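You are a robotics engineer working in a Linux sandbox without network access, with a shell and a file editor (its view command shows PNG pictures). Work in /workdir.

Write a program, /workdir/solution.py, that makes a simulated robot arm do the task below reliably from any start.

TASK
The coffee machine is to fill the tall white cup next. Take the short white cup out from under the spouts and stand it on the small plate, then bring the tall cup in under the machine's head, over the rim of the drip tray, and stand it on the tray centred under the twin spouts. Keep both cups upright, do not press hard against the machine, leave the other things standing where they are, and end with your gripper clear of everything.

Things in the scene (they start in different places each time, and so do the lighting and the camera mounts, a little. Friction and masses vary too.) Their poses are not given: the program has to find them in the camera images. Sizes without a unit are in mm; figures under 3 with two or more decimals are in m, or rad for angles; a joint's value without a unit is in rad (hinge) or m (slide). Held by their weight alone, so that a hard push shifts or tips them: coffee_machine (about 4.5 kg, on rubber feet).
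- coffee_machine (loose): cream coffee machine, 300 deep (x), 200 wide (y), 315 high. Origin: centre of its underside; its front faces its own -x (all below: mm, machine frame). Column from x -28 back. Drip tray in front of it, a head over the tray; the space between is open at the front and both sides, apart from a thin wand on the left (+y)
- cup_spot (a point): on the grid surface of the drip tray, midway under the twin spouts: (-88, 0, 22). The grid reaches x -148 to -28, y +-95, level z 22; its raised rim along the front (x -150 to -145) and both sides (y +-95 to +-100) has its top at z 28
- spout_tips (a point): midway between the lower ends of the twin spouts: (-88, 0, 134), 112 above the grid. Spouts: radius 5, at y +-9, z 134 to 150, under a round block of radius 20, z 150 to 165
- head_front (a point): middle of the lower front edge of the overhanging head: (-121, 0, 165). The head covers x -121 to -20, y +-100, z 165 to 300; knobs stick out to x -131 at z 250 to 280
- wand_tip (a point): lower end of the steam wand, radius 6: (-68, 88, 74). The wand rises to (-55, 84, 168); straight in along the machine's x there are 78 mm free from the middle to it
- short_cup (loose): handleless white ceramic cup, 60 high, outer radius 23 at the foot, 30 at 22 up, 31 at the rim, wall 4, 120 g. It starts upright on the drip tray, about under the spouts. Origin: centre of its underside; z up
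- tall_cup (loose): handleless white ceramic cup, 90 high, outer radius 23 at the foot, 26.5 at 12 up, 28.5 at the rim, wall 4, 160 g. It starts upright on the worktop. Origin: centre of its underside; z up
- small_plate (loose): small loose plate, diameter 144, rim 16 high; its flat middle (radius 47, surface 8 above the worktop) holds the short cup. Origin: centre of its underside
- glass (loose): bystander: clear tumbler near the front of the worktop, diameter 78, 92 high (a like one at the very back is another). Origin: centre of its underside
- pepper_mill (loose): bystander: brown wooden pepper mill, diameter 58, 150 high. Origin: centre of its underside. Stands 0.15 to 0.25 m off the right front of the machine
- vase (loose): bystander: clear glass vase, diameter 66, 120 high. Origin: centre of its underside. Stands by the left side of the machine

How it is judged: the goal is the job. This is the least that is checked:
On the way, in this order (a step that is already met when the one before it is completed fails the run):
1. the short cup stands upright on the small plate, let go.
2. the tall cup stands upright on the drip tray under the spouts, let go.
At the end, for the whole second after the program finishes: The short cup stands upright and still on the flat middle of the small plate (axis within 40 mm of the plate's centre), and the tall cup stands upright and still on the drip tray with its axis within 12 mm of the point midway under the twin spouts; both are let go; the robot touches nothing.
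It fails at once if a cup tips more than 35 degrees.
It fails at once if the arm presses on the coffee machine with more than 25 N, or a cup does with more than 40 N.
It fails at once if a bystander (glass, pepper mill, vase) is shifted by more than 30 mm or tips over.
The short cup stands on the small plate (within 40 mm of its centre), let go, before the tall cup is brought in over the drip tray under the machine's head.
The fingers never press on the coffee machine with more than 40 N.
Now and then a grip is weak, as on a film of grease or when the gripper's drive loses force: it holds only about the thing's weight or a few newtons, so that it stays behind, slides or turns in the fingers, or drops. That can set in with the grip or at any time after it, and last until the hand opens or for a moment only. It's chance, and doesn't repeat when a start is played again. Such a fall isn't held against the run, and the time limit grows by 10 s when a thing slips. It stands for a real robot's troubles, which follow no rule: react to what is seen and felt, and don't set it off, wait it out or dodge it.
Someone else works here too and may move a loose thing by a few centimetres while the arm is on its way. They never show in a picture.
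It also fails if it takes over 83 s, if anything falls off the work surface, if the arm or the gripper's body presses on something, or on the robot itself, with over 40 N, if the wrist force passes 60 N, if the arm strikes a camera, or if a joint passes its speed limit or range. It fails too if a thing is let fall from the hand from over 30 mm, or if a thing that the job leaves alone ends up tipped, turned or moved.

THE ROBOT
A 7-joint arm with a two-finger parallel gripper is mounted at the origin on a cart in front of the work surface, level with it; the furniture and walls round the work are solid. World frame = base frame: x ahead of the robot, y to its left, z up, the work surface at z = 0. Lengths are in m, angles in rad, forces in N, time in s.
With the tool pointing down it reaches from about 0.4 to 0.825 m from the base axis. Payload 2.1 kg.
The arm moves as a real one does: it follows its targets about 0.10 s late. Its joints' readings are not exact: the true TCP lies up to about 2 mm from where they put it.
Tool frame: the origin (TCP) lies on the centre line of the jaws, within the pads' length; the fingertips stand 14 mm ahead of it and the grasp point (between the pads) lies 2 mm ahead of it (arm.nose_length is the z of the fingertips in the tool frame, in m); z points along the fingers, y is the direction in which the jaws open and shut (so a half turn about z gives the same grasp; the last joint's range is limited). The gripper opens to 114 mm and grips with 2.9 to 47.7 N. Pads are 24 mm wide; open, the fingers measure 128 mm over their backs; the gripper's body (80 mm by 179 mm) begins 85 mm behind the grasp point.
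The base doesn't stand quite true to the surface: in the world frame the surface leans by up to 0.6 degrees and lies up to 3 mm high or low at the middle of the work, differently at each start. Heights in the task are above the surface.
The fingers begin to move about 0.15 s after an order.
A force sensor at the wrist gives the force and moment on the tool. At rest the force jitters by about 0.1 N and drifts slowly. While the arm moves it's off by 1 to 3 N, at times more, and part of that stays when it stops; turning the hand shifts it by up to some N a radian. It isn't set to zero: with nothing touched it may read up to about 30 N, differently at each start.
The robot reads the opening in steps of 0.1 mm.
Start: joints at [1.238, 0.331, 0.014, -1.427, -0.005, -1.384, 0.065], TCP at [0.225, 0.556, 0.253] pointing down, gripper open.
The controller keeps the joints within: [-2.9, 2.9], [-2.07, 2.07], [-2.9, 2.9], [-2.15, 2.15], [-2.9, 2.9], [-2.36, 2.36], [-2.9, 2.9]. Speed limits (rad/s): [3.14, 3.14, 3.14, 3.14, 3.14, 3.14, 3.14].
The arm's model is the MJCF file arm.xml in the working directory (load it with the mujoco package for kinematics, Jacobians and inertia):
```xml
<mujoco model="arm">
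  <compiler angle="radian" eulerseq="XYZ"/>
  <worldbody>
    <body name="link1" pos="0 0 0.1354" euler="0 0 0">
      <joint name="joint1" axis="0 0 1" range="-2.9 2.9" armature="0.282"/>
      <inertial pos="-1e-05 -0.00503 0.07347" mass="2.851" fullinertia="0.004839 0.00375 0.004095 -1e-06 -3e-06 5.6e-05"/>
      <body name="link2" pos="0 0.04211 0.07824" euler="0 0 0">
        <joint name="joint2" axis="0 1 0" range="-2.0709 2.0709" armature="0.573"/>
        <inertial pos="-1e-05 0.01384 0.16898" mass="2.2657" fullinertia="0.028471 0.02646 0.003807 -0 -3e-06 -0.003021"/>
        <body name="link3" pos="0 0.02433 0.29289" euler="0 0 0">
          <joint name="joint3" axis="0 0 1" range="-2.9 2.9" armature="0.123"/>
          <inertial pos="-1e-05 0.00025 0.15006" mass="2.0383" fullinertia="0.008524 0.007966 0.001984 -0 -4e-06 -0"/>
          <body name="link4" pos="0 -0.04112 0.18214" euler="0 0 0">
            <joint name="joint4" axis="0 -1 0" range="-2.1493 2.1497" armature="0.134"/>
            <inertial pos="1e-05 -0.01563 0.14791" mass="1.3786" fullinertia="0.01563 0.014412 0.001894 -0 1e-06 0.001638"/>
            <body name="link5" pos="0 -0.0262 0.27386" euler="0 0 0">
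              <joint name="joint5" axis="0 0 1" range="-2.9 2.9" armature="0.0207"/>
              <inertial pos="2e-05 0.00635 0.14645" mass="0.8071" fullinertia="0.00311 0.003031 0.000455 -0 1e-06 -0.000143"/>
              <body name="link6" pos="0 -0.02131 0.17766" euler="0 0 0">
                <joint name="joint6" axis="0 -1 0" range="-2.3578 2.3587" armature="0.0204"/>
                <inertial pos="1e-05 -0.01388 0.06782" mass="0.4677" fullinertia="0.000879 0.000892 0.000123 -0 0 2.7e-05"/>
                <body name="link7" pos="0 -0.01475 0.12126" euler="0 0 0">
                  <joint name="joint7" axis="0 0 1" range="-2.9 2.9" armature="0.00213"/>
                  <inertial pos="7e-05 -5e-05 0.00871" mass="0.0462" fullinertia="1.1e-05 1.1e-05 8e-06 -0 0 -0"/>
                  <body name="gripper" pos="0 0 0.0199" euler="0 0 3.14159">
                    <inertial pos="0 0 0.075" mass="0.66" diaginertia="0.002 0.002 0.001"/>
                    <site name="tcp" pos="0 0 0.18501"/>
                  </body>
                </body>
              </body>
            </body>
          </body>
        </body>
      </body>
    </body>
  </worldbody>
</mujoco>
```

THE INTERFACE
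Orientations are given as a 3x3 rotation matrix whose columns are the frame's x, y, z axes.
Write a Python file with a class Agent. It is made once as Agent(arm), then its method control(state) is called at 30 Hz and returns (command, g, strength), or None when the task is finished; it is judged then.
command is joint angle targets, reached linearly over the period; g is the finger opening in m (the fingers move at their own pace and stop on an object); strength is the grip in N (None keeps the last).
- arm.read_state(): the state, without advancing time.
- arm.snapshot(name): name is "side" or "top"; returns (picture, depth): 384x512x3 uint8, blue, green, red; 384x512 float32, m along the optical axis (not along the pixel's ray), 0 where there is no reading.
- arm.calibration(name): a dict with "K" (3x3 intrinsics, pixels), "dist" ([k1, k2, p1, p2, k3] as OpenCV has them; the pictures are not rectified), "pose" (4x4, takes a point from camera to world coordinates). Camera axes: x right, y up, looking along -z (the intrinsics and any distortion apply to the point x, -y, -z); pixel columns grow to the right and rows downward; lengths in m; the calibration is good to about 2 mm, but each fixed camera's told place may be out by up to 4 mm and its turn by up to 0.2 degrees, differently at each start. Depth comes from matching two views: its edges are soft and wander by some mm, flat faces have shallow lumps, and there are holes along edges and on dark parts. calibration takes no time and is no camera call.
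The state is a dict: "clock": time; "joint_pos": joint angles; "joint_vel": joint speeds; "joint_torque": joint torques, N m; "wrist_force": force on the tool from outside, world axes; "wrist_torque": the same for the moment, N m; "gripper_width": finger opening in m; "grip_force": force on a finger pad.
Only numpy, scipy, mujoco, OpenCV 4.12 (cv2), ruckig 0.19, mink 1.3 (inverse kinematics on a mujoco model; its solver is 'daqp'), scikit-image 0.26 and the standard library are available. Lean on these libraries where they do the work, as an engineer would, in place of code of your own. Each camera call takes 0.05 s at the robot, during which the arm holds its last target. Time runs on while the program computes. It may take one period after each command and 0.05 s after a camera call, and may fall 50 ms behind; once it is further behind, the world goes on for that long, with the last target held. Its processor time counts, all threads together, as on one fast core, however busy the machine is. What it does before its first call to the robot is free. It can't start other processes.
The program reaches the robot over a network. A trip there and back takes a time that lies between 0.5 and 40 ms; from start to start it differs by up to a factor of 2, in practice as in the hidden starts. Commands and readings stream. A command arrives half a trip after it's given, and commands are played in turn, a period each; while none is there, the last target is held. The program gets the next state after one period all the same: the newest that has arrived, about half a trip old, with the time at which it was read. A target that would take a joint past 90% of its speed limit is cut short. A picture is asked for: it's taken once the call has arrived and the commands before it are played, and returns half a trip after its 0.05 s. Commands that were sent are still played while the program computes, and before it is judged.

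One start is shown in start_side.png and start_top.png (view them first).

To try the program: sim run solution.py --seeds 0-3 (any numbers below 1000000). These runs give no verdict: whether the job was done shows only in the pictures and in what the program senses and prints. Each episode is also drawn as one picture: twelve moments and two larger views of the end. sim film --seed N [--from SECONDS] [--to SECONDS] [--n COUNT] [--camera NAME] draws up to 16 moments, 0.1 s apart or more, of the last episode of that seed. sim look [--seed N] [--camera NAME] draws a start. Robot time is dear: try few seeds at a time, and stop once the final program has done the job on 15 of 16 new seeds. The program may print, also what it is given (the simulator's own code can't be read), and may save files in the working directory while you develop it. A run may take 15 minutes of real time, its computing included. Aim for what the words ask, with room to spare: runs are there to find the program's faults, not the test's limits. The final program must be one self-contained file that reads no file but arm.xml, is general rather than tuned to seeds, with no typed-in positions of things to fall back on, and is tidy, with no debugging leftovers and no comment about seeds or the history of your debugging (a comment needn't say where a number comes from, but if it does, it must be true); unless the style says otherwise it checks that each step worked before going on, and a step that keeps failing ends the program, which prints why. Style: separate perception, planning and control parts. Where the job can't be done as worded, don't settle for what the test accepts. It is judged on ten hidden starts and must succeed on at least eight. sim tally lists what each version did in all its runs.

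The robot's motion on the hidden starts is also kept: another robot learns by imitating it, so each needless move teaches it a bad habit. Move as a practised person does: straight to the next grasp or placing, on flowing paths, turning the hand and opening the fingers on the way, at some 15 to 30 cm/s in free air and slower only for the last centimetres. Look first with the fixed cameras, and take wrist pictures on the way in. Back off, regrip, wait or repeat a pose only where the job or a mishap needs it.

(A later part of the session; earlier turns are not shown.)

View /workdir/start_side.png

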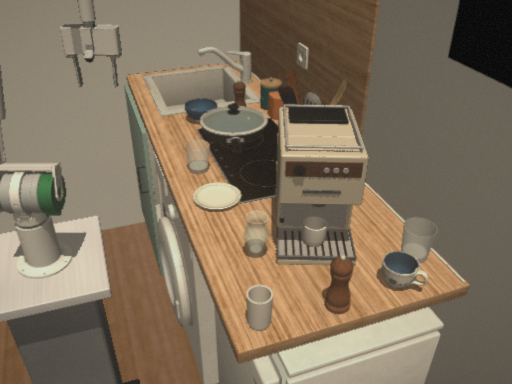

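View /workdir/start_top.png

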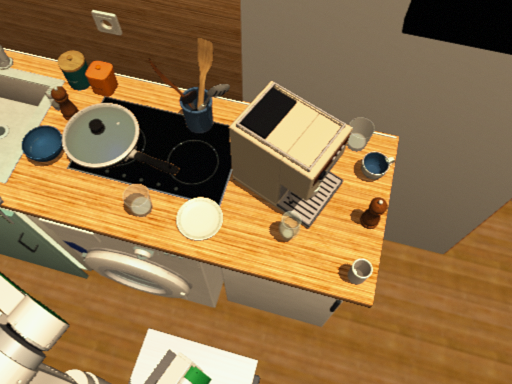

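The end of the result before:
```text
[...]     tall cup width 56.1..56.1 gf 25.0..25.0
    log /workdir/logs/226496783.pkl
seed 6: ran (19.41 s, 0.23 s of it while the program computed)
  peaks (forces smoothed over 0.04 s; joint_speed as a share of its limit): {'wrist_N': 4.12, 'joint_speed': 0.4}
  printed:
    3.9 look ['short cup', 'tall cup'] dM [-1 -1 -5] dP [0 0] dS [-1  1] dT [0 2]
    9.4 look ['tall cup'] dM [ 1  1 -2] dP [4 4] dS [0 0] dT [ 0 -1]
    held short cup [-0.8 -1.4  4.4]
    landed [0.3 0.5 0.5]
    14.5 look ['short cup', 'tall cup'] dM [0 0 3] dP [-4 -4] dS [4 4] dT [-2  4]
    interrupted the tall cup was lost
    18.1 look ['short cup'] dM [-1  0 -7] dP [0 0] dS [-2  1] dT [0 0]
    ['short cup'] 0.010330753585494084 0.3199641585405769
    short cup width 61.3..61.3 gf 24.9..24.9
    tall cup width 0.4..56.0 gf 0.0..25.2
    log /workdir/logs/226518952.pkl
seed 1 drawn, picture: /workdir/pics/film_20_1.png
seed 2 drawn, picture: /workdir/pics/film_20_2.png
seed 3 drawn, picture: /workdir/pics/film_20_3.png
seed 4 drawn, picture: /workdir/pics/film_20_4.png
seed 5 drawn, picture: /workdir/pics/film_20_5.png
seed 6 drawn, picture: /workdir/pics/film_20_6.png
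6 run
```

```bash
cd /workdir; python dev/dump.py logs/226518952.pkl 15.6 17.3; python dev/dump.py logs/226454465.pkl 16 21 | awk '{if($(NF-2)!="24.9" && $(NF-2)!="25.0" && $NF=="t")print}'; sim film --seed 6 --from 15.9 --to 17.6 --n 12; python dev/dump.py logs/226454465.pkl 8.4 10.6 6
```

View /workdir/pics/film_20_6.png

```text
15.61 [ 419.5 -388.5   64.7] cz 60.5 v  81 F [ 0.2 -0.1  1.4] M [-23.5  23.4  34.2] w 100.0 gf 0.0 0.1 None
15.64 [ 420.6 -386.8   63.4] cz 60.2 v  74 F [-0.3  0.2  1.6] M [-23.9  22.8  36.0] w 100.0 gf 0.0 0.1 None
15.68 [ 421.6 -385.2   62.3] cz 60.0 v  64 F [ 0.4 -0.1  1.6] M [-23.9  22.0  36.5] w 100.0 gf 0.0 0.1 None
15.71 [ 422.6 -383.9   61.6] cz 60.0 v  55 F [0.0 0.2 1.5] M [-25.5  22.3  34.8] w 100.0 gf 0.0 0.1 None
15.74 [ 423.6 -382.8   61.2] cz 60.0 v  42 F [0.8 0.7 1.8] M [-18.3  18.6  32.8] w 100.0 gf 0.0 0.0 None
15.78 [ 423.6 -382.6   60.8] cz 60.0 v  14 F [ 0.3 -0.0  1.5] M [-22.1  21.9  36.3] w 100.0 gf 0.0 0.0 None
15.81 [ 423.3 -382.8   60.5] cz 60.0 v  12 F [ 0.3 -0.3  1.5] M [-23.7  23.4  32.9] w 100.0 gf 0.0 0.0 None
15.84 [ 423.1 -383.0   60.4] cz 60.0 v  11 F [ 0.3 -0.3  1.4] M [-24.8  20.3  33.7] w 100.0 gf 0.0 0.0 None
15.88 [ 422.9 -383.3   60.4] cz 60.0 v  10 F [ 0.2 -0.4  1.5] M [-24.0  20.6  32.2] w 100.0 gf 0.0 0.0 None
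15.91 [ 422.6 -383.5   60.3] cz 60.0 v  12 F [ 0.4 -0.2  1.4] M [-23.3  22.3  34.8] w 99.8 gf 0.0 0.0 None
15.94 [ 422.3 -383.8   60.3] cz 60.0 v  11 F [-0.2 -0.2  1.7] M [-24.8  23.0  31.9] w 97.8 gf 0.0 0.0 None
15.97 [ 422.1 -384.1   60.3] cz 60.0 v  13 F [ 0.1 -0.2  1.7] M [-23.1  21.5  33.1] w 94.5 gf 0.0 0.0 None
16.01 [ 421.7 -384.4   60.3] cz 60.0 v  13 F [ 0.2 -0.4  1.7] M [-24.7  22.6  33.9] w 90.7 gf 0.0 0.0 None
16.04 [ 421.4 -384.7   60.2] cz 60.0 v  14 F [-0.5 -0.6  1.8] M [-26.6  26.0  35.1] w 86.4 gf 0.0 0.0 None
16.07 [ 421.5 -384.6   60.3] cz 60.0 v   4 F [-0.4 -0.1  2.0] M [-21.9  21.3  34.8] w 82.1 gf 0.0 0.0 None
16.11 [ 421.6 -384.6   60.3] cz 60.0 v   6 F [ 0.0 -0.2  1.8] M [-24.8  21.4  32.7] w 77.7 gf 0.0 0.0 None
16.14 [ 421.6 -384.5   60.3] cz 60.0 v   4 F [-0.2 -0.0  1.9] M [-20.9  22.9  35.2] w 73.2 gf 0.0 0.0 None
16.18 [ 421.7 -384.5   60.2] cz 60.0 v   3 F [-0.1 -0.4  1.9] M [-24.7  22.5  33.1] w 68.7 gf 0.0 0.0 None
16.21 [ 421.6 -384.5   60.3] cz 60.0 v   3 F [-0.1 -0.1  2.0] M [-22.4  21.2  36.0] w 64.3 gf 0.0 0.0 None
16.24 [ 422.0 -384.9   60.3] cz 60.0 v  16 F [ 1.2 -0.8  1.9] M [-29.1  15.0  20.8] w 59.7 gf 0.2 0.0 None
16.27 [ 421.5 -384.7   60.3] cz 60.1 v  16 F [-0.5 -0.1  1.5] M [-22.5  28.0  40.5] w 56.0 gf 25.2 0.0 t
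16.31 [ 421.6 -384.6   60.3] cz 60.4 v   3 F [-0.4 -0.2  2.2] M [-11.4  19.5  37.5] w 56.0 gf 24.9 0.0 t
16.34 [ 421.6 -384.6   60.3] cz 61.0 v   0 F [-0.6 -0.5  2.3] M [-16.3  23.5  38.5] w 56.0 gf 24.9 0.0 t
16.38 [ 421.6 -384.6   60.3] cz 62.0 v   2 F [-0.6 -0.4  2.6] M [-15.6  22.8  37.8] w 56.0 gf 24.9 0.0 t
16.41 [ 421.6 -384.6   60.3] cz 63.6 v   0 F [-0.5 -0.4  2.4] M [-18.6  21.0  37.8] w 56.0 gf 24.9 0.0 t
16.44 [ 421.7 -384.6   60.3] cz 65.8 v   1 F [-0.5 -0.6  2.5] M [-21.3  23.8  35.0] w 56.0 gf 24.9 0.0 t
16.48 [ 421.6 -384.2   60.3] cz 68.8 v  10 F [0.4 0.1 1.2] M [-23.6  21.9  34.4] w 56.0 gf 14.0 0.0 t
16.51 [ 421.6 -383.7   60.6] cz 72.5 v  17 F [0.2 0.0 0.7] M [-28.6  28.9  32.1] w 55.3 gf 6.1 0.0 t
16.54 [ 421.3 -383.3   61.5] cz 76.8 v  33 F [-0.2 -0.5  0.5] M [-32.1  32.6  39.9] w 54.4 gf 5.2 0.0 t
16.57 [ 421.2 -383.0   63.6] cz 81.8 v  63 F [ 0.8 -0.4  0.3] M [-30.8  37.7  30.0] w 54.4 gf 5.0 0.0 t
16.61 [ 420.9 -382.5   66.5] cz 87.4 v  88 F [ 0.1 -1.2 -0.4] M [-37.3  30.6  33.5] w 54.5 gf 5.0 0.0 t
16.64 [ 420.8 -382.1   70.2] cz 93.4 v 112 F [ 0.7 -1.1  0.4] M [-39.0  28.4  29.4] w 54.7 gf 5.0 0.0 t
16.68 [ 420.7 -381.7   74.8] cz 99.4 v 138 F [0.4 0.1 0.4] M [-35.0  29.2  32.6] w 54.9 gf 4.9 0.0 t
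16.71 [ 420.8 -381.7   80.2] cz 105.0 v 161 F [ 0.4 -0.7  0.7] M [-33.2  27.2  34.5] w 55.1 gf 4.8 0.0 t
16.74 [ 420.9 -381.8   86.3] cz 110.1 v 182 F [ 0.4 -0.1  0.7] M [-28.0  29.4  39.3] w 55.2 gf 4.9 0.0 t
16.77 [ 421.1 -382.1   92.5] cz 114.4 v 189 F [-0.1 -0.1  0.8] M [-25.9  29.7  40.0] w 55.3 gf 4.9 0.0 t
16.81 [ 421.4 -382.5   98.8] cz 118.2 v 188 F [-0.1  0.5  0.8] M [-25.1  29.0  39.0] w 55.3 gf 4.9 0.0 t
16.84 [ 421.7 -382.9  104.6] cz 121.4 v 176 F [0.0 0.2 1.4] M [-27.1  27.3  36.5] w 55.2 gf 4.9 0.0 t
16.88 [ 421.8 -383.1  110.0] cz 124.1 v 160 F [-0.2  1.1  2.3] M [-18.8  25.8  40.7] w 52.0 gf 0.0 0.0 t
16.91 [ 422.1 -383.4  114.7] cz 124.1 v 142 F [0.5 0.1 2.6] M [-22.4  18.8  33.2] w 43.1 gf 0.0 0.0 t
16.94 [ 422.3 -383.6  118.5] cz 124.1 v 117 F [-0.1 -0.4  2.6] M [-22.5  22.0  34.4] w 34.0 gf 0.0 0.0 t
16.98 [ 422.7 -383.5  121.7] cz 124.1 v  95 F [-0.5 -0.4  2.5] M [-17.3  22.5  36.2] w 25.1 gf 0.0 0.0 t
17.01 [ 423.2 -383.4  123.5] cz 124.1 v  58 F [ 0.1 -1.0  2.1] M [-22.1  18.1  31.8] w 16.0 gf 0.0 0.0 t
17.04 [ 423.4 -383.1  124.2] cz 124.1 v  23 F [-0.0 -0.7  1.8] M [-22.4  22.4  32.9] w 8.2 gf 0.0 0.0 t
17.07 [ 423.5 -382.8  124.4] cz 124.1 v  12 F [-0.1 -0.1  2.0] M [-22.4  21.1  35.0] w 4.1 gf 0.0 0.0 t
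17.11 [ 423.6 -382.5  124.3] cz 124.1 v   8 F [ 0.2 -0.0  1.6] M [-24.2  22.5  33.9] w 2.0 gf 0.0 0.0 t
17.14 [ 423.7 -382.4  124.4] cz 124.1 v   5 F [ 0.2 -0.1  1.6] M [-21.4  21.5  36.3] w 1.0 gf 0.0 0.0 t
17.18 [ 423.7 -382.4  124.4] cz 124.1 v   2 F [ 0.1 -0.0  1.6] M [-21.7  21.7  33.3] w 0.5 gf 0.0 0.0 t
17.21 [ 423.6 -382.4  124.3] cz 124.1 v   3 F [-0.2 -0.0  1.5] M [-23.0  22.8  35.2] w 0.4 gf 0.0 0.0 t
17.24 [ 423.6 -382.5  124.4] cz 124.1 v   4 F [ 0.0 -0.0  1.8] M [-23.9  21.3  35.1] w 0.4 gf 0.0 0.0 t
17.27 [ 423.5 -382.5  124.4] cz 124.1 v   4 F [-0.1  0.0  1.6] M [-23.3  21.6  33.4] w 0.4 gf 0.0 0.0 t
16.28 [ 423.2 -354.7   60.0] cz 60.1 v  13 F [-0.4  0.0 -0.3] M [-19.2  19.1   6.1] w 56.0 gf 25.2 0.0 t
16.48 [ 423.2 -354.6   60.0] cz 68.8 v   2 F [ 0.0 -0.8 -0.6] M [-29.1  19.7  -2.9] w 56.1 gf 20.2 0.0 t
16.52 [ 422.8 -354.5   60.1] cz 72.5 v  14 F [ 0.0 -1.0 -2.4] M [-42.9  33.7   0.5] w 56.1 gf 18.5 0.0 t
16.55 [ 422.2 -354.0   61.2] cz 76.8 v  39 F [-0.4 -0.6 -2.6] M [-42.7  39.6   7.5] w 56.1 gf 18.1 0.0 t
16.58 [ 422.2 -353.8   63.5] cz 81.8 v  71 F [-0.2 -0.6 -2.5] M [-41.0  34.2   2.3] w 56.1 gf 18.0 0.0 t
16.62 [ 422.1 -353.4   66.6] cz 87.4 v  92 F [-0.5 -0.5 -2.8] M [-39.3  34.4   1.1] w 56.1 gf 18.0 0.0 t
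16.65 [ 421.8 -352.9   70.3] cz 93.4 v 115 F [-0.1 -0.7 -2.3] M [-39.3  34.5   4.2] w 56.1 gf 18.0 0.0 t
16.68 [ 421.7 -352.4   74.9] cz 99.4 v 137 F [-1.1 -0.3 -2.8] M [-38.1  36.3   5.8] w 56.1 gf 18.0 0.0 t
16.72 [ 421.8 -352.3   80.2] cz 105.1 v 159 F [-0.8 -0.8 -2.5] M [-38.5  35.1   5.2] w 56.1 gf 18.0 0.0 t
16.75 [ 422.1 -352.4   86.2] cz 110.1 v 180 F [-0.8 -0.8 -1.7] M [-35.5  35.0   5.3] w 56.1 gf 18.0 0.0 t
16.78 [ 422.5 -352.7   92.6] cz 114.5 v 192 F [-0.8 -0.8 -2.0] M [-34.2  30.6   2.8] w 56.1 gf 18.0 0.0 t
16.82 [ 422.8 -353.2   98.8] cz 118.3 v 188 F [-0.9 -0.8 -1.1] M [-33.8  28.6   2.7] w 56.1 gf 18.0 0.0 t
16.85 [ 422.9 -353.6  104.7] cz 121.6 v 176 F [-0.1 -0.9 -1.4] M [-35.5  29.3   2.8] w 56.1 gf 18.0 0.0 t
16.88 [ 423.0 -354.0  110.0] cz 124.3 v 159 F [-0.5 -1.0 -0.7] M [-34.3  28.1   3.1] w 56.1 gf 18.0 0.0 t
16.92 [ 423.1 -354.2  114.6] cz 126.7 v 138 F [-0.0 -1.1 -0.3] M [-34.1  28.5   3.1] w 56.1 gf 18.0 0.0 t
16.95 [ 423.2 -354.3  118.5] cz 128.7 v 117 F [ 0.0 -0.8 -1.3] M [-34.2  29.6   2.6] w 56.1 gf 18.0 0.0 t
16.98 [ 423.5 -354.4  121.8] cz 130.6 v  99 F [-0.3 -0.6 -2.1] M [-34.1  32.0   1.7] w 56.1 gf 18.0 0.0 t
17.02 [ 423.8 -354.5  124.5] cz 132.4 v  83 F [ 0.0 -0.4 -1.6] M [-34.6  30.4   4.6] w 56.1 gf 18.0 0.0 t
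17.05 [ 424.3 -354.6  126.9] cz 133.9 v  72 F [-0.3 -0.4 -1.1] M [-33.0  30.2   3.3] w 56.1 gf 18.0 0.0 t
17.08 [ 424.7 -354.6  128.3] cz 135.5 v  46 F [-0.7 -0.3 -1.8] M [-39.6  35.7   1.8] w 56.1 gf 18.0 0.0 t
17.12 [ 425.7 -353.9  129.8] cz 136.9 v  56 F [-2.1 -0.5 -2.2] M [-44.0  44.2  10.1] w 56.1 gf 18.0 0.0 t
17.15 [ 428.9 -351.9  131.4] cz 138.4 v 123 F [-2.3 -1.3 -2.2] M [-42.8  40.1   5.9] w 56.1 gf 18.0 0.0 t
picture: /workdir/pics/part_0_6.png
8.51 [471.6 148.4 166.9] cz 156.3 v 295 F [ 0.3 -0.4 -1.2] M [-54.7   6.7  -2.4] w 59.6 gf 24.9 0.0 s
8.71 [470.5 205.3 153.1] cz 142.4 v 289 F [ 0.6 -0.3 -2.1] M [-56.6   7.1  -1.2] w 59.6 gf 24.9 0.0 s
8.91 [471.8 254.4 139.6] cz 130.6 v 216 F [-0.3  0.1 -1.2] M [-57.6   3.9  -1.3] w 59.6 gf 24.9 0.0 s
9.11 [473.4 282.7 129.5] cz 124.8 v 106 F [-0.1  0.1 -1.4] M [-57.9   1.3  -0.2] w 59.6 gf 24.9 0.0 s
9.49 [475.4 293.0 124.4] cz 123.7 v   8 F [-0.3 -0.4 -1.1] M [-63.5   3.9  -0.4] w 59.6 gf 24.9 0.0 s
9.69 [483.4 298.2 122.6] cz 117.0 v  84 F [ 0.1 -0.5 -1.3] M [-60.5   2.3   1.9] w 59.6 gf 24.9 0.0 s
9.89 [492.8 304.6 109.9] cz 92.6 v 108 F [ 0.3 -0.1 -1.2] M [-57.8  -2.2  -4.4] w 59.6 gf 24.9 0.0 s
10.09 [494.7 305.5  83.1] cz 67.2 v 144 F [ 0.6 -0.4 -1.1] M [-64.6  -0.3  -1.3] w 59.6 gf 24.9 0.0 s
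10.29 [493.3 305.8  60.5] cz 52.9 v  91 F [ 0.4 -0.4 -1.6] M [-65.0  -0.0   0.4] w 59.6 gf 24.9 0.0 s
10.49 [493.2 305.5  51.4] cz 48.6 v  22 F [-0.3 -0.2 -1.5] M [-62.9  -0.4  -0.6] w 59.6 gf 24.9 0.0 s
```

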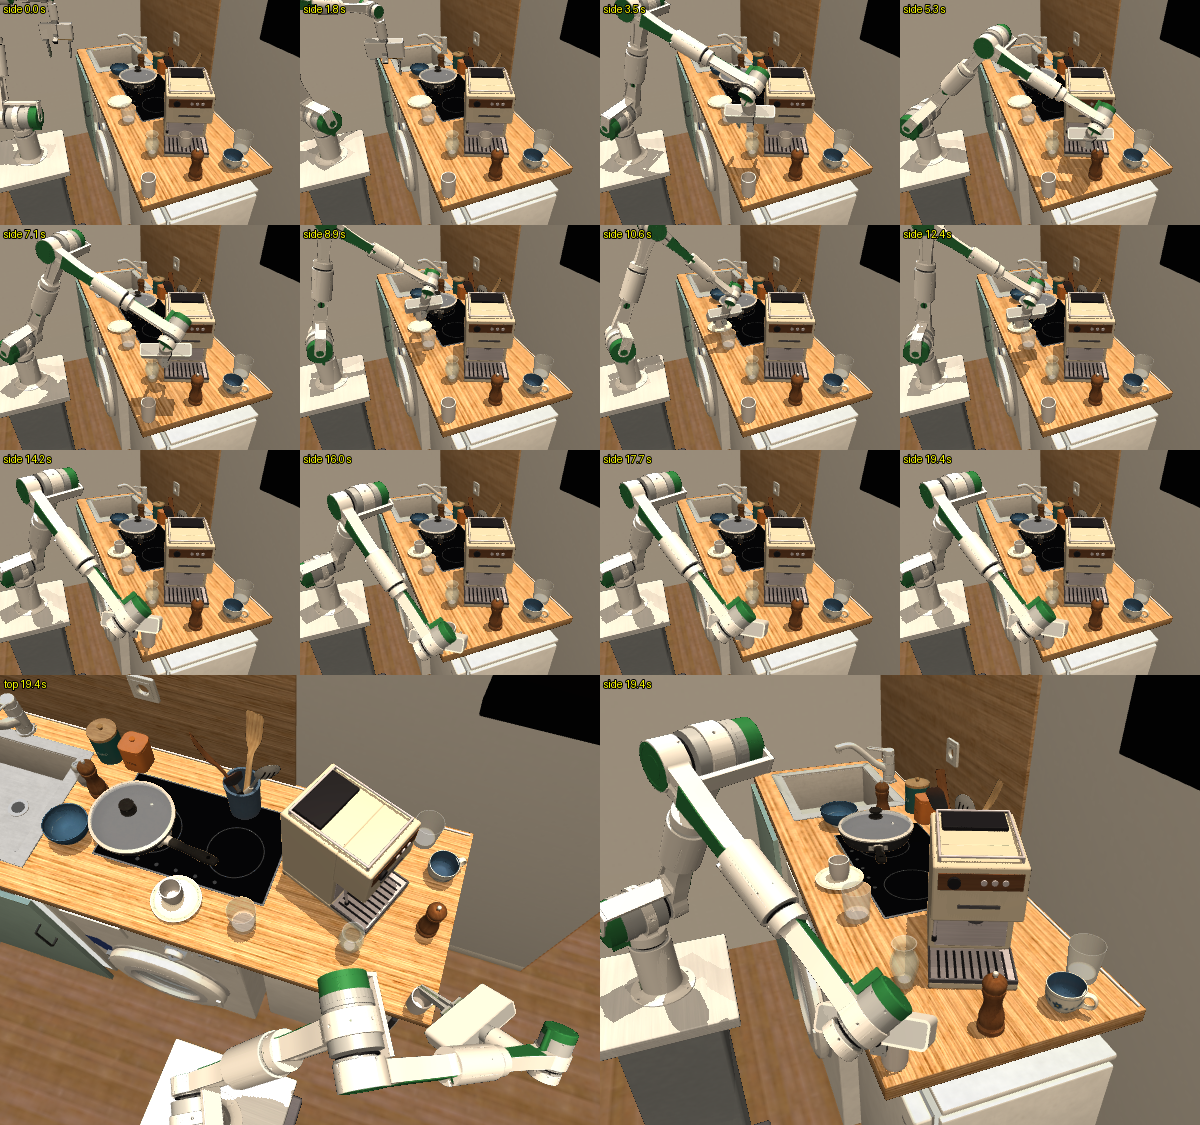

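```bash
cd /workdir; python dev/dump.py logs/226454465.pkl 17 21.2 4 | cut -c1-150; sim tally; cat > dev/shot.py <<'E'
import pickle,sys,cv2,numpy as np
log,shots,cal=pickle.load(open(sys.argv[1],'rb'))
ks=[int(k) for k in sys.argv[2:]]
cv2.imwrite('/workdir/pics/a.png',np.vstack([cv2.resize(np.hstack([shots[k][1][n][0] for n in('side','top')]),None,fx=1.8,fy=1.8,interpolation=cv2.INTER_CUBIC) for k in ks]))
E
python dev/shot.py logs/226444708.pkl 4 5
```

View /workdir/pics/a.png

```text
17.08 [ 424.7 -354.6  128.3] cz 135.5 v  46 F [-0.7 -0.3 -1.8] M [-39.6  35.7   1.8] w 56.1 gf 18.0 0.0 t
17.22 [ 438.9 -345.0  135.0] cz 141.1 v 200 F [-0.8 -0.3 -1.6] M [-36.7  31.6   3.2] w 56.0 gf 25.0 0.0 t
17.35 [ 463.5 -327.2  140.8] cz 146.2 v 255 F [-0.9  0.4 -2.0] M [-40.2  33.9   3.2] w 56.0 gf 25.0 0.0 t
17.48 [ 495.2 -305.0  147.9] cz 149.5 v 319 F [-0.5 -1.0 -2.0] M [-40.7  30.1   3.0] w 56.0 gf 25.0 0.0 t
17.62 [ 529.2 -278.8  152.9] cz 150.4 v 313 F [ 1.4  0.5 -0.1] M [-29.0  17.1   0.3] w 56.0 gf 25.0 0.0 t
17.75 [ 553.1 -261.6  153.7] cz 149.6 v 198 F [-0.2 -0.6 -2.8] M [-42.5  23.9   0.1] w 56.0 gf 25.0 0.0 t
17.88 [ 568.7 -250.8  152.2] cz 148.5 v 111 F [ 0.2 -0.2 -1.8] M [-44.2  25.2   0.2] w 56.0 gf 25.0 0.0 t
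18.13 [ 576.9 -246.4  148.8] cz 147.4 v  17 F [-0.4 -0.1 -1.5] M [-47.6  29.9   4.1] w 56.0 gf 25.0 0.0 t
18.27 [ 579.4 -248.4  146.9] cz 143.2 v  40 F [-0.7 -0.6 -1.7] M [-51.1  31.3   5.3] w 56.0 gf 25.0 0.0 t
18.40 [ 591.7 -240.6  142.3] cz 133.2 v 166 F [-0.7 -1.1 -1.6] M [-47.3  28.7   1.2] w 56.0 gf 25.0 0.0 t
18.53 [ 608.3 -223.8  132.8] cz 120.0 v 184 F [ 0.2  1.0 -3.1] M [-48.2  30.0   3.1] w 56.0 gf 25.0 0.0 t
18.67 [ 620.0 -217.4  119.0] cz 104.1 v 154 F [ 0.1 -0.9 -1.4] M [-45.6  25.9   2.4] w 56.0 gf 25.0 0.0 t
18.80 [ 634.1 -211.1  103.5] cz 97.2 v 165 F [-0.2 -0.3 -1.8] M [-52.4  29.2   1.1] w 56.0 gf 25.0 0.0 t
18.93 [ 649.8 -200.2   97.0] cz 95.0 v 143 F [ 0.2  0.1 -2.2] M [-50.3  28.7   2.4] w 56.0 gf 25.0 0.0 t
19.07 [ 661.5 -195.2   95.0] cz 94.1 v  90 F [-0.8 -0.7 -2.0] M [-49.8  26.3   2.9] w 56.0 gf 25.0 0.0 t
19.20 [ 673.0 -189.7   94.3] cz 92.2 v  98 F [-0.6 -0.7 -1.5] M [-47.8  23.5   1.4] w 56.0 gf 25.0 0.0 t
19.33 [ 682.4 -184.8   92.3] cz 88.1 v  64 F [ 0.2 -0.4 -1.6] M [-43.6  22.5  -1.8] w 56.0 gf 25.0 0.0 t
19.47 [ 684.1 -183.8   88.0] cz 85.4 v  28 F [ 0.0 -0.1 -1.7] M [-48.4  26.9   3.9] w 56.0 gf 25.0 0.0 t
19.60 [ 684.5 -184.4   85.4] cz 82.8 v  18 F [-0.5 -0.5 -1.4] M [-50.0  25.5   1.0] w 56.0 gf 25.0 0.0 t
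19.73 [ 684.8 -184.6   83.1] cz 80.1 v  18 F [-0.2 -0.7 -1.5] M [-48.8  25.3   3.5] w 56.0 gf 25.0 0.0 t
19.87 [ 685.2 -184.8   80.7] cz 77.4 v  18 F [-0.4 -0.2 -1.8] M [-47.7  25.1   0.6] w 56.0 gf 25.0 0.0 t
20.00 [ 685.8 -184.6   79.6] cz 79.6 v   6 F [-0.8 -0.8  2.1] M [5.1 5.2 9.0] w 56.0 gf 25.0 0.1 None
20.13 [ 685.8 -184.9   79.5] cz 79.6 v   3 F [-0.3 -0.3  2.1] M [15.8 -7.4  3.3] w 56.0 gf 25.1 0.1 None
20.27 [ 685.6 -184.6   78.8] cz 79.6 v  13 F [ 0.3 -0.7 -0.5] M [-30.9  11.9  -3.6] w 65.3 gf 0.0 0.1 None
20.40 [ 685.4 -184.5   78.9] cz 80.0 v   4 F [ 0.2 -0.4  0.0] M [-25.3  13.4  -1.0] w 82.7 gf 0.0 0.1 None
20.53 [ 684.8 -183.9   79.1] cz 83.5 v  12 F [ 0.4 -0.1 -0.6] M [-24.3  15.1   1.8] w 97.9 gf 0.0 0.1 None
20.67 [ 679.6 -189.1   80.7] cz 92.9 v  91 F [ 0.4  0.3 -0.6] M [-30.1  15.6   1.3] w 99.8 gf 0.0 0.1 None
20.80 [ 669.8 -202.2   92.0] cz 107.2 v 180 F [-0.1 -0.1 -0.4] M [-29.6  15.1   2.3] w 99.9 gf 0.0 0.1 None
20.93 [ 655.7 -214.7  108.3] cz 124.6 v 186 F [ 0.4 -0.7 -0.2] M [-29.4  13.9   1.5] w 100.0 gf 0.0 0.1 None
21.07 [ 637.5 -222.7  126.3] cz 147.8 v 217 F [-0.1  0.1 -0.1] M [-29.3  15.0   1.1] w 100.0 gf 0.0 0.1 None
21.20 [ 618.9 -230.9  149.7] cz 171.6 v 232 F [-1.2  0.1 -0.0] M [-25.1  15.1   3.3] w 100.0 gf 0.0 0.1 None
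version 1, dev/cap.py: 2 runs, on seeds 0-1; peak wrist force 0 N, highest fall 0 mm, largest shift of a thing to be left alone 1 mm
version 2, dev/cap.py: 10 runs, on seeds 2-11; peak wrist force 0 N, highest fall 0 mm, largest shift of a thing to be left alone 1 mm
version 3, dev/hand.py: 1 runs, on seeds 0; peak wrist force 1 N, highest fall 0 mm, largest shift of a thing to be left alone 0 mm
version 4, dev/logged.py: 1 runs, on seeds 0; peak wrist force 3 N, highest fall 0 mm, largest shift of a thing to be left alone 0 mm
version 5, dev/logged.py: 6 runs, on seeds 1-6; peak wrist force 5 N, highest fall 0 mm, largest shift of a thing to be left alone 1 mm
The program as it stands hasn't run.
```

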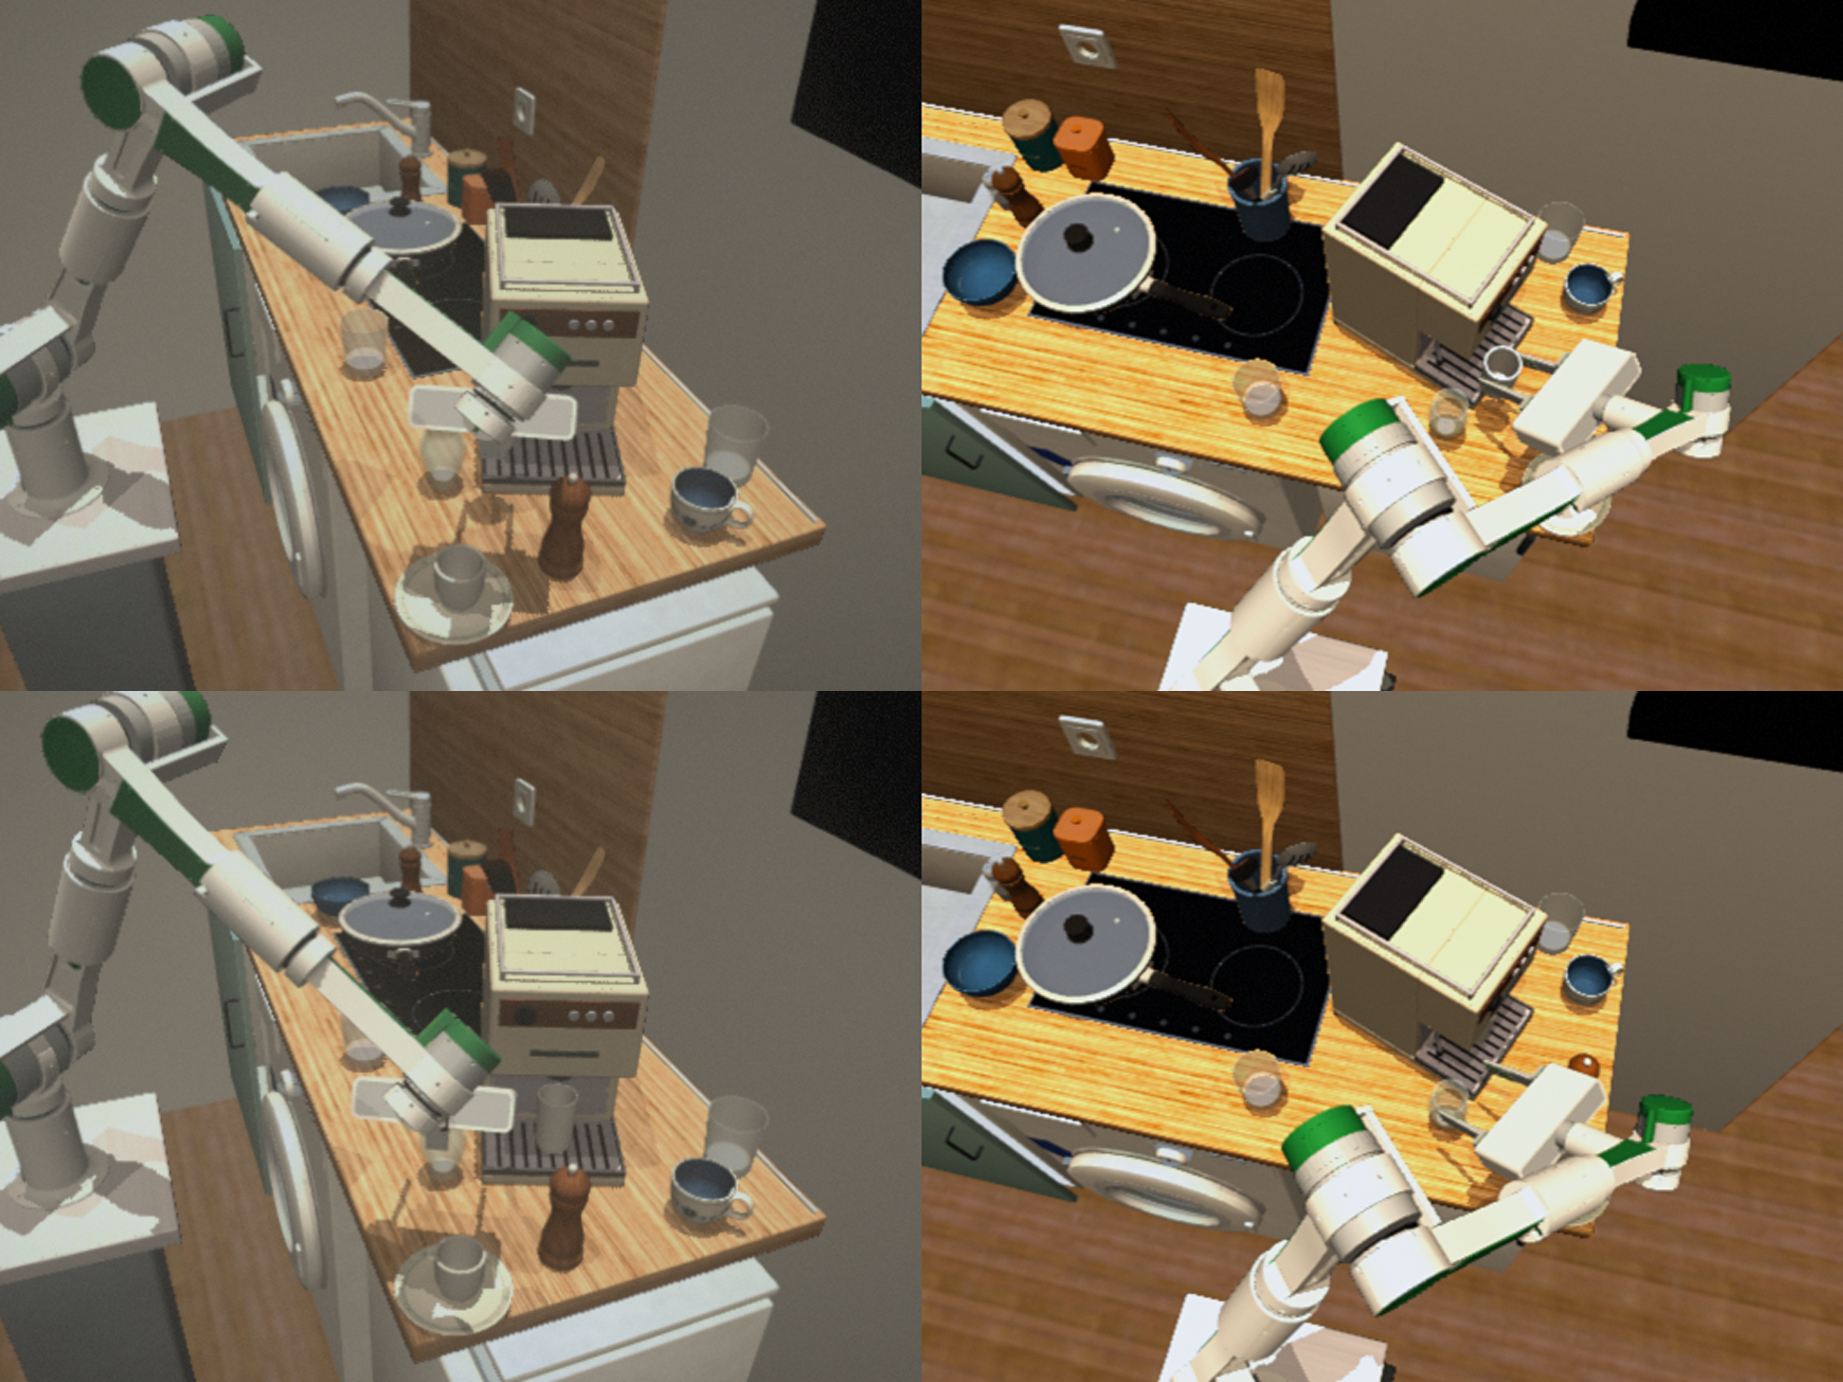

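```bash
cd /workdir; cat > dev/t_final.py <<'E'
import sys,time,os,pickle;os.chdir('/workdir')
exec(open('solution.py').read())
np.set_printoptions(precision=1,suppress=True,linewidth=200)
rob=Robot();tiles=[]
def rect(sc,n,im,x,ys,zs):
    M=sc.machine;Y,Z=np.meshgrid(ys,zs);P=np.stack([x+0*Y,Y,Z],-1).reshape(-1,3)@M.axes.T+M.origin
    u,v,_=sc.cameras[n].project(P);return cv2.remap(im,u.reshape(Y.shape).astype('f'),v.reshape(Y.shape).astype('f'),cv2.INTER_CUBIC)
o=Scene.check_cup
def chk(s,points,cup,foot):
    foot[2]=s.support(foot);l=points-foot;p=points[(np.hypot(*l[:,:2].T)<cup.radii[-1]+.014)&(l[:,2]>.014)]
    r=o(s,points,cup,foot)
    if V and len(p)>5: print('  ',cup.name,foot*1e3,len(p),'h %.1f dr %.1f inl %.2f'%((rim_height(p)-foot[2]-cup.height)*1e3,fit_cup(p,cup,foot,True)[1]*1e3,np.mean(abs(fit_cup(p,cup,foot)[2])<.005)),r is not None)
    return r
Scene.check_cup=chk
for f in sys.argv[1:]:
    V=False
    log,shots,cal=pickle.load(open(f,'rb'));sc=Scene(cal);st,sh=shots[0]
    rob.surface=np.eye(4);rob.surface=sc.survey(sh,rob.spheres(st['joint_pos'],.114))
    st,sh=shots[-1]
    for n in sh: sc.see(n,sh[n],rob.spheres(st['joint_pos'],.1))
    sc.find_machine();sc.cups[TALL]=sc.machine.cup_spot.copy();V=True;sc.find_cup(TALL);e=(sc.machine.local(sc.cups[TALL])-Machine.CUP_SPOT)*1e3
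    ys=np.arange(.12,-.1201,-.0005)
    A=rect(sc,'side',shots[0][1]['side'][0],-.121,ys,np.arange(.3,.16,-.0005));B=rect(sc,'side',sh['side'][0],-.088,ys,np.arange(.14,-.02,-.0005))
    g=A.astype(float).mean(2);prof=g[60:90].mean(0);dg=ndimage.gaussian_filter1d(prof,3,order=1)
    l=np.argmin(dg[45:100])+45;r=np.argmax(dg[380:435])+380
    print(f,'depth err',e,'panel centre %.1f width %.0f'%((ys[l]+ys[r])*500,(ys[l]-ys[r])*1e3))
    T=np.vstack([A,np.clip(B*1.5,0,255).astype(np.uint8)])
    for y in(-.1,0,.1): cv2.line(T,(int((.12-y)*2000),0),(int((.12-y)*2000),600),(0,0,255))
    for y in(-.028,.028): cv2.line(T,(int((.12-y)*2000),300),(int((.12-y)*2000),600),(0,255,0))
    cv2.line(T,(150,280+56),(330,280+56),(0,255,0))
    tiles.append(T)
while len(tiles)%3: tiles.append(tiles[0]*0)
cv2.imwrite('pics/a.png',np.vstack([np.hstack(tiles[k:k+3]) for k in range(0,len(tiles),3)]))
E
python dev/t_final.py logs/226354388.pkl logs/226438844.pkl logs/226454465.pkl logs/226440133.pkl logs/226444708.pkl logs/226496783.pkl
```

View /workdir/pics/a.png

```text
   tall cup [ 661.8 -175.9   22. ] 624 h 1.3 dr -1.8 inl 0.92 True
logs/226354388.pkl depth err [1.2 1.6 0. ] panel centre 5.5 width 175
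   tall cup [ 653.6 -185.    22. ] 624 h 3.7 dr -0.8 inl 0.93 True
logs/226438844.pkl depth err [-1.7 -7.2  0. ] panel centre -0.8 width 177
   tall cup [ 685.9 -192.1   22. ] 552 h 0.5 dr 0.1 inl 0.94 True
logs/226454465.pkl depth err [-0.8 -5.2  0. ] panel centre 0.7 width 176
   tall cup [ 653.2 -185.3   22. ] 632 h 1.9 dr 0.5 inl 0.95 True
logs/226440133.pkl depth err [-1.6 -0.9  0. ] panel centre 0.5 width 175
   tall cup [ 676.5 -197.4   22. ] 545 h 15.5 dr -0.7 inl 0.96 False
   tall cup [ 664.5 -241.4   22. ] 347 h -1.6 dr 872.1 inl 0.74 False
   tall cup [ 704.5 -161.4   22. ] 164 h 14.9 dr 5.3 inl 0.78 False
   tall cup [ 756.5 -149.4   22. ] 24 h -6.2 dr 222.6 inl 0.88 False
   tall cup [ 584.5 -121.4    0. ] 18 h -3.7 dr -12.7 inl 1.00 False
   tall cup [ 588.5 -117.4    0. ] 18 h -3.7 dr -12.6 inl 1.00 False
   tall cup [ 592.5 -117.4    0. ] 18 h -3.7 dr 306.6 inl 1.00 False
   tall cup [ 604.5 -165.4   22. ] 15 h -25.6 dr 80.2 inl 1.00 False
logs/226444708.pkl depth err [0. 0. 0.] panel centre -4.3 width 177
   tall cup [ 644.  -192.5   22. ] 649 h 3.2 dr -0.3 inl 0.94 True
logs/226496783.pkl depth err [ 1.2 -3.   0. ] panel centre 1.7 width 176
```

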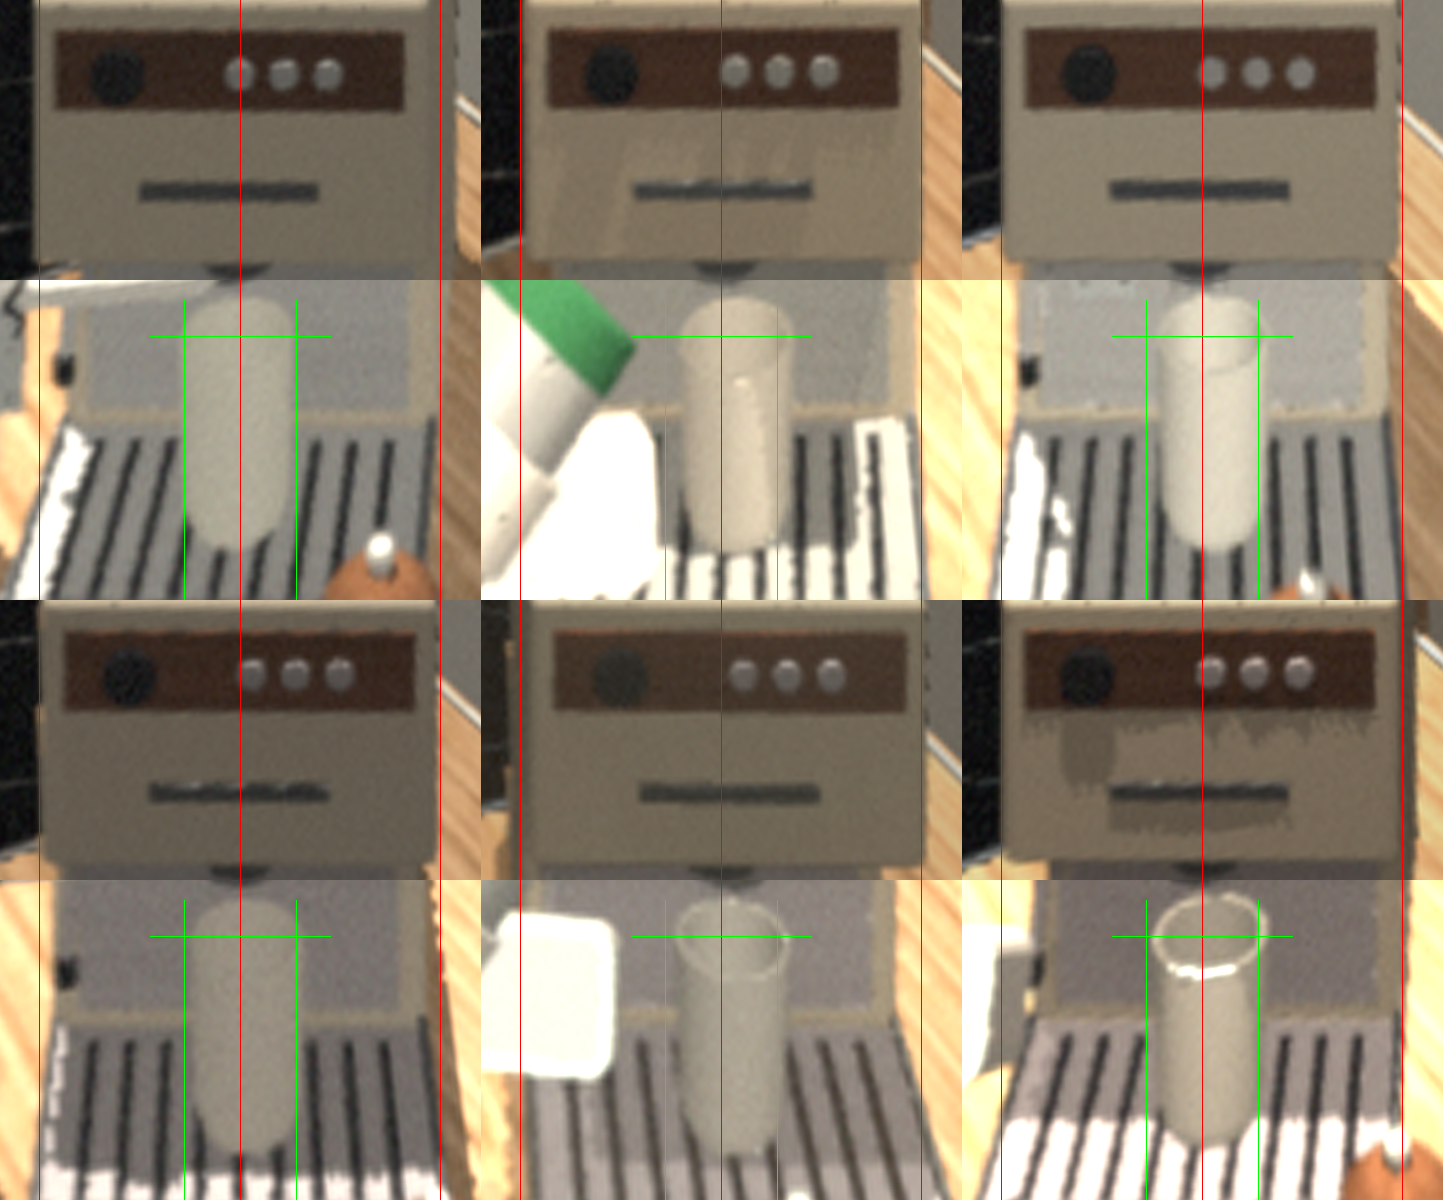

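```bash
cd /workdir; cat > dev/t_bias.py <<'E'
import sys,time,os,pickle;os.chdir('/workdir')
exec(open('solution.py').read())
np.set_printoptions(precision=1,suppress=True,linewidth=200)
rob=Robot();tiles=[]
def rect(sc,im,o,xs,ys):
    M=sc.machine;Y,X=np.meshgrid(ys,xs);P=np.stack([X,Y,0*Y],-1).reshape(-1,3)@M.axes.T+o
    u,v,_=sc.cameras['top'].project(P);return cv2.remap(im,u.reshape(Y.shape).astype('f'),v.reshape(Y.shape).astype('f'),cv2.INTER_CUBIC)
for f in sys.argv[1:]:
    log,shots,cal=pickle.load(open(f,'rb'));sc=Scene(cal);st,sh=shots[0]
    rob.surface=np.eye(4);rob.surface=sc.survey(sh,rob.spheres(st['joint_pos'],.114))
    st,sh=shots[4]
    for n in sh: sc.see(n,sh[n],rob.spheres(st['joint_pos'],.056))
    sc.find_machine();p=rob.pose(st['joint_pos']);h=Hand.holding(TALL);seen=sc.find_held_cup(TALL,h.foot_at(p),p[:3],hand_axes(p));M=sc.machine
    L=M.local(sc.views['top'].raised);side=L[(abs(L[:,1]-.1)<.012)&(L[:,0]>-.11)&(L[:,0]<.14)]
    print('left face y by height',[round(np.median(side[(side[:,2]>z)&(side[:,2]<z+.05),1])*1e3,1) for z in(.03,.08,.13,.18,.23)],'top z %.1f'%(1e3*np.median(L[(abs(L[:,1])<.06)&(abs(L[:,0]+.02)<.05)&(L[:,2]>.28),2])))
    ys=np.arange(.12,-.1201,-.0005)
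    A=rect(sc,sh['top'][0],M.origin+[0,0,.3],np.arange(.16,-.14,-.0005),ys)
    for y in(-.1,0,.1): cv2.line(A,(int((.12-y)*2000),0),(int((.12-y)*2000),600),(0,0,255))
    cv2.line(A,(0,562),(480,562),(0,0,255))
    B=rect(sc,sh['top'][0],np.r_[seen[:2],h.foot_at(p)[2]+.09],np.arange(.04,-.04,-.00025),ys/2);cv2.circle(B,(240,160),114,(0,0,255));cv2.circle(B,(240,160),98,(0,0,255))
    tiles.append(np.vstack([A,B]))
cv2.imwrite('pics/a.png',np.vstack([np.hstack(tiles[k:k+3]) for k in range(0,len(tiles),3)]))
E
python dev/t_bias.py logs/226354388.pkl logs/226438844.pkl logs/226454465.pkl logs/226440133.pkl logs/226444708.pkl logs/226496783.pkl
```

View /workdir/pics/a.png

```text
left face y by height [np.float64(101.3), np.float64(101.9), np.float64(100.5), np.float64(99.4), np.float64(99.6)] top z 296.5
left face y by height [np.float64(98.5), np.float64(100.3), np.float64(100.9), np.float64(99.9), np.float64(99.9)] top z 297.1
left face y by height [np.float64(100.9), np.float64(101.8), np.float64(101.7), np.float64(100.3), np.float64(98.2)] top z 297.9
left face y by height [np.float64(100.2), np.float64(99.9), np.float64(100.4), np.float64(100.5), np.float64(99.7)] top z 295.8
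left face y by height [np.float64(99.7), np.float64(100.7), np.float64(100.6), np.float64(100.4), np.float64(99.7)] top z 295.3
left face y by height [np.float64(101.1), np.float64(99.7), np.float64(99.4), np.float64(100.6), np.float64(99.5)] top z 296.2
```

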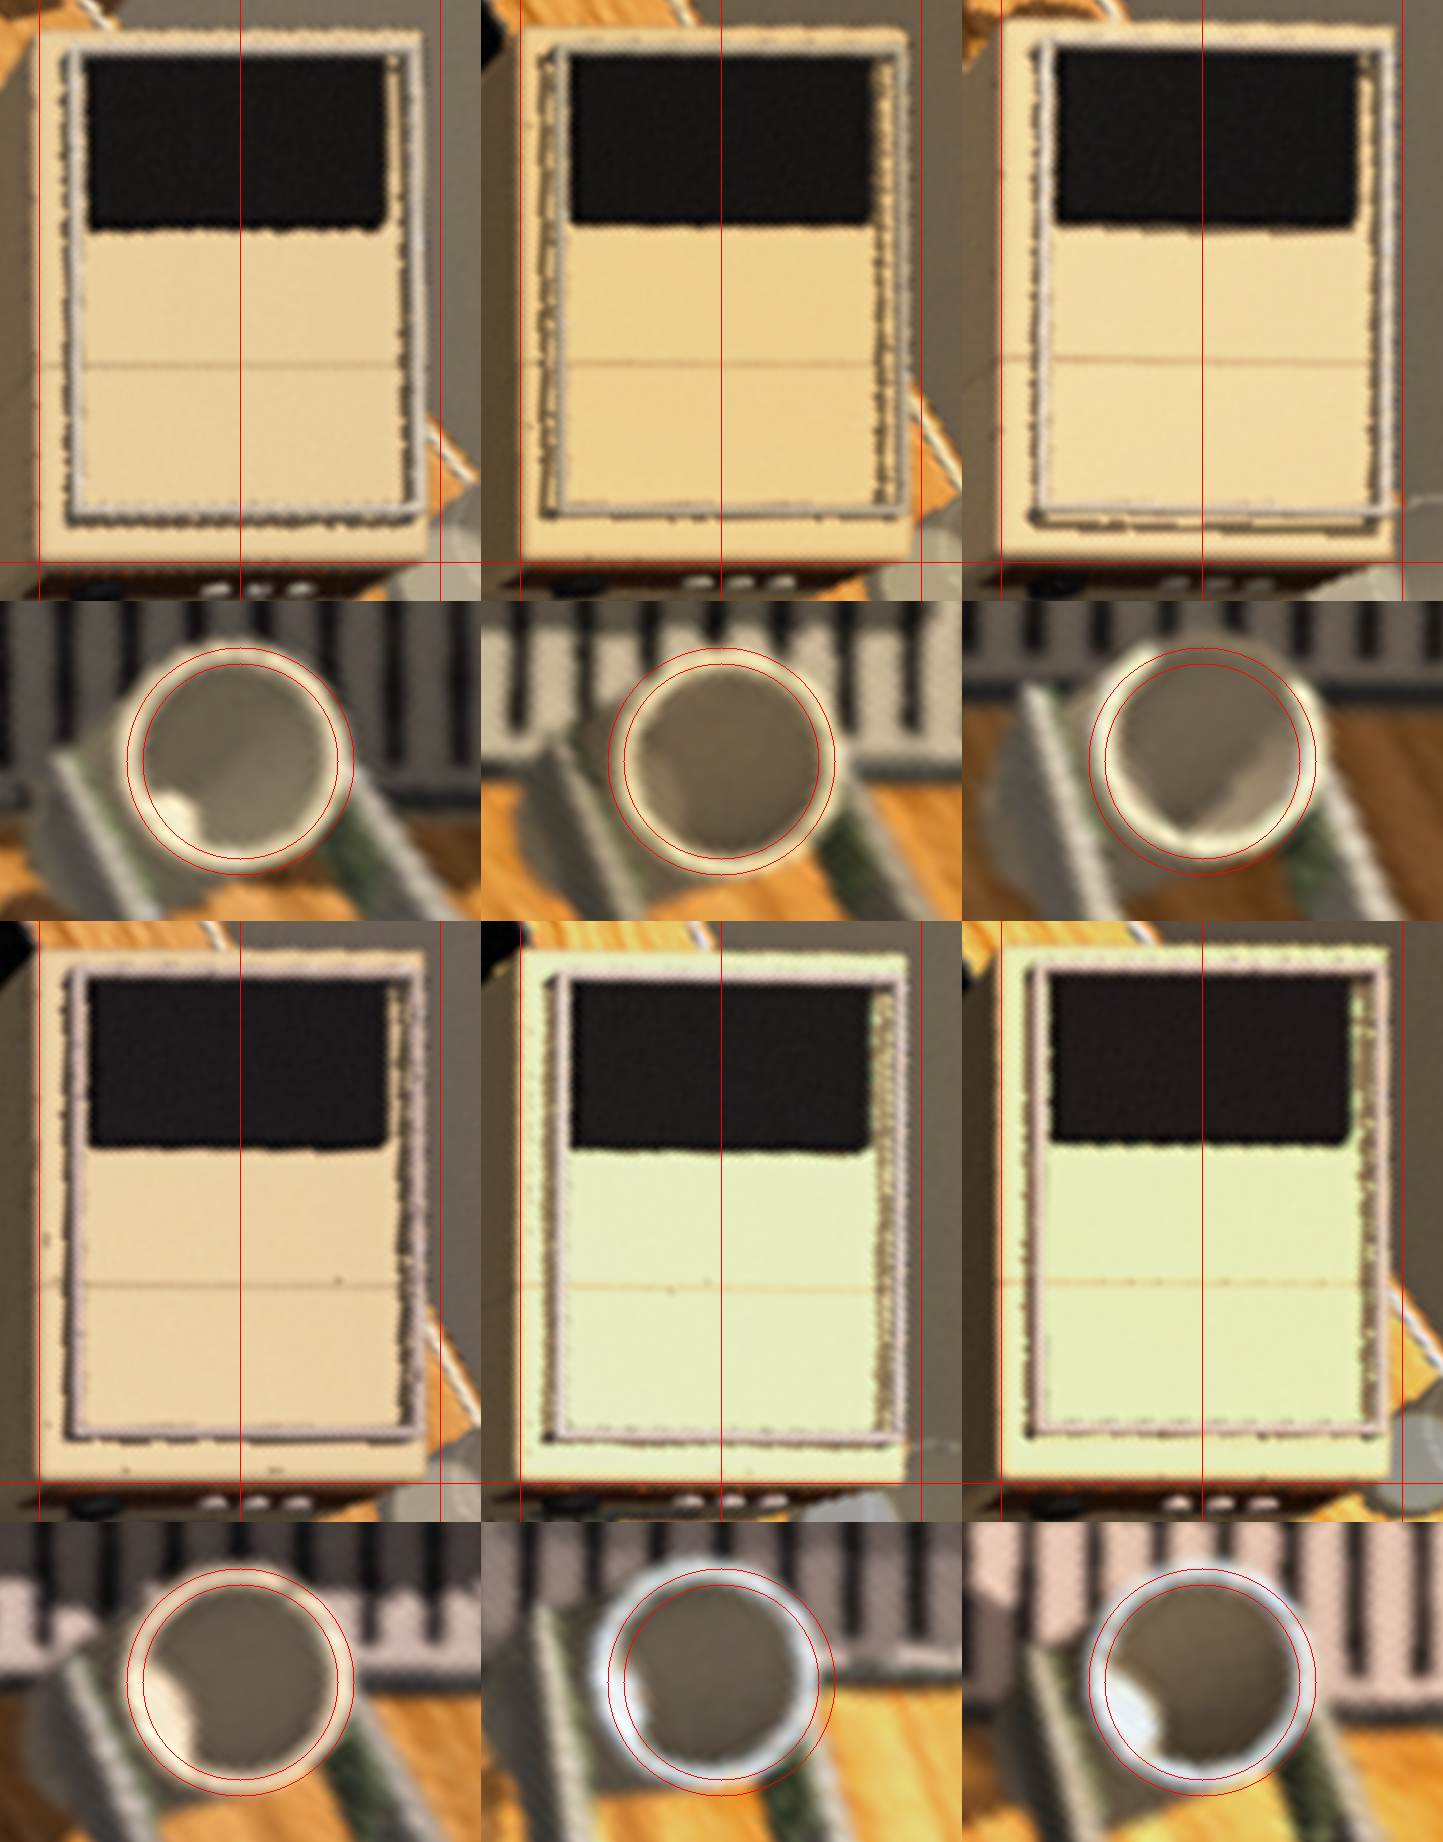

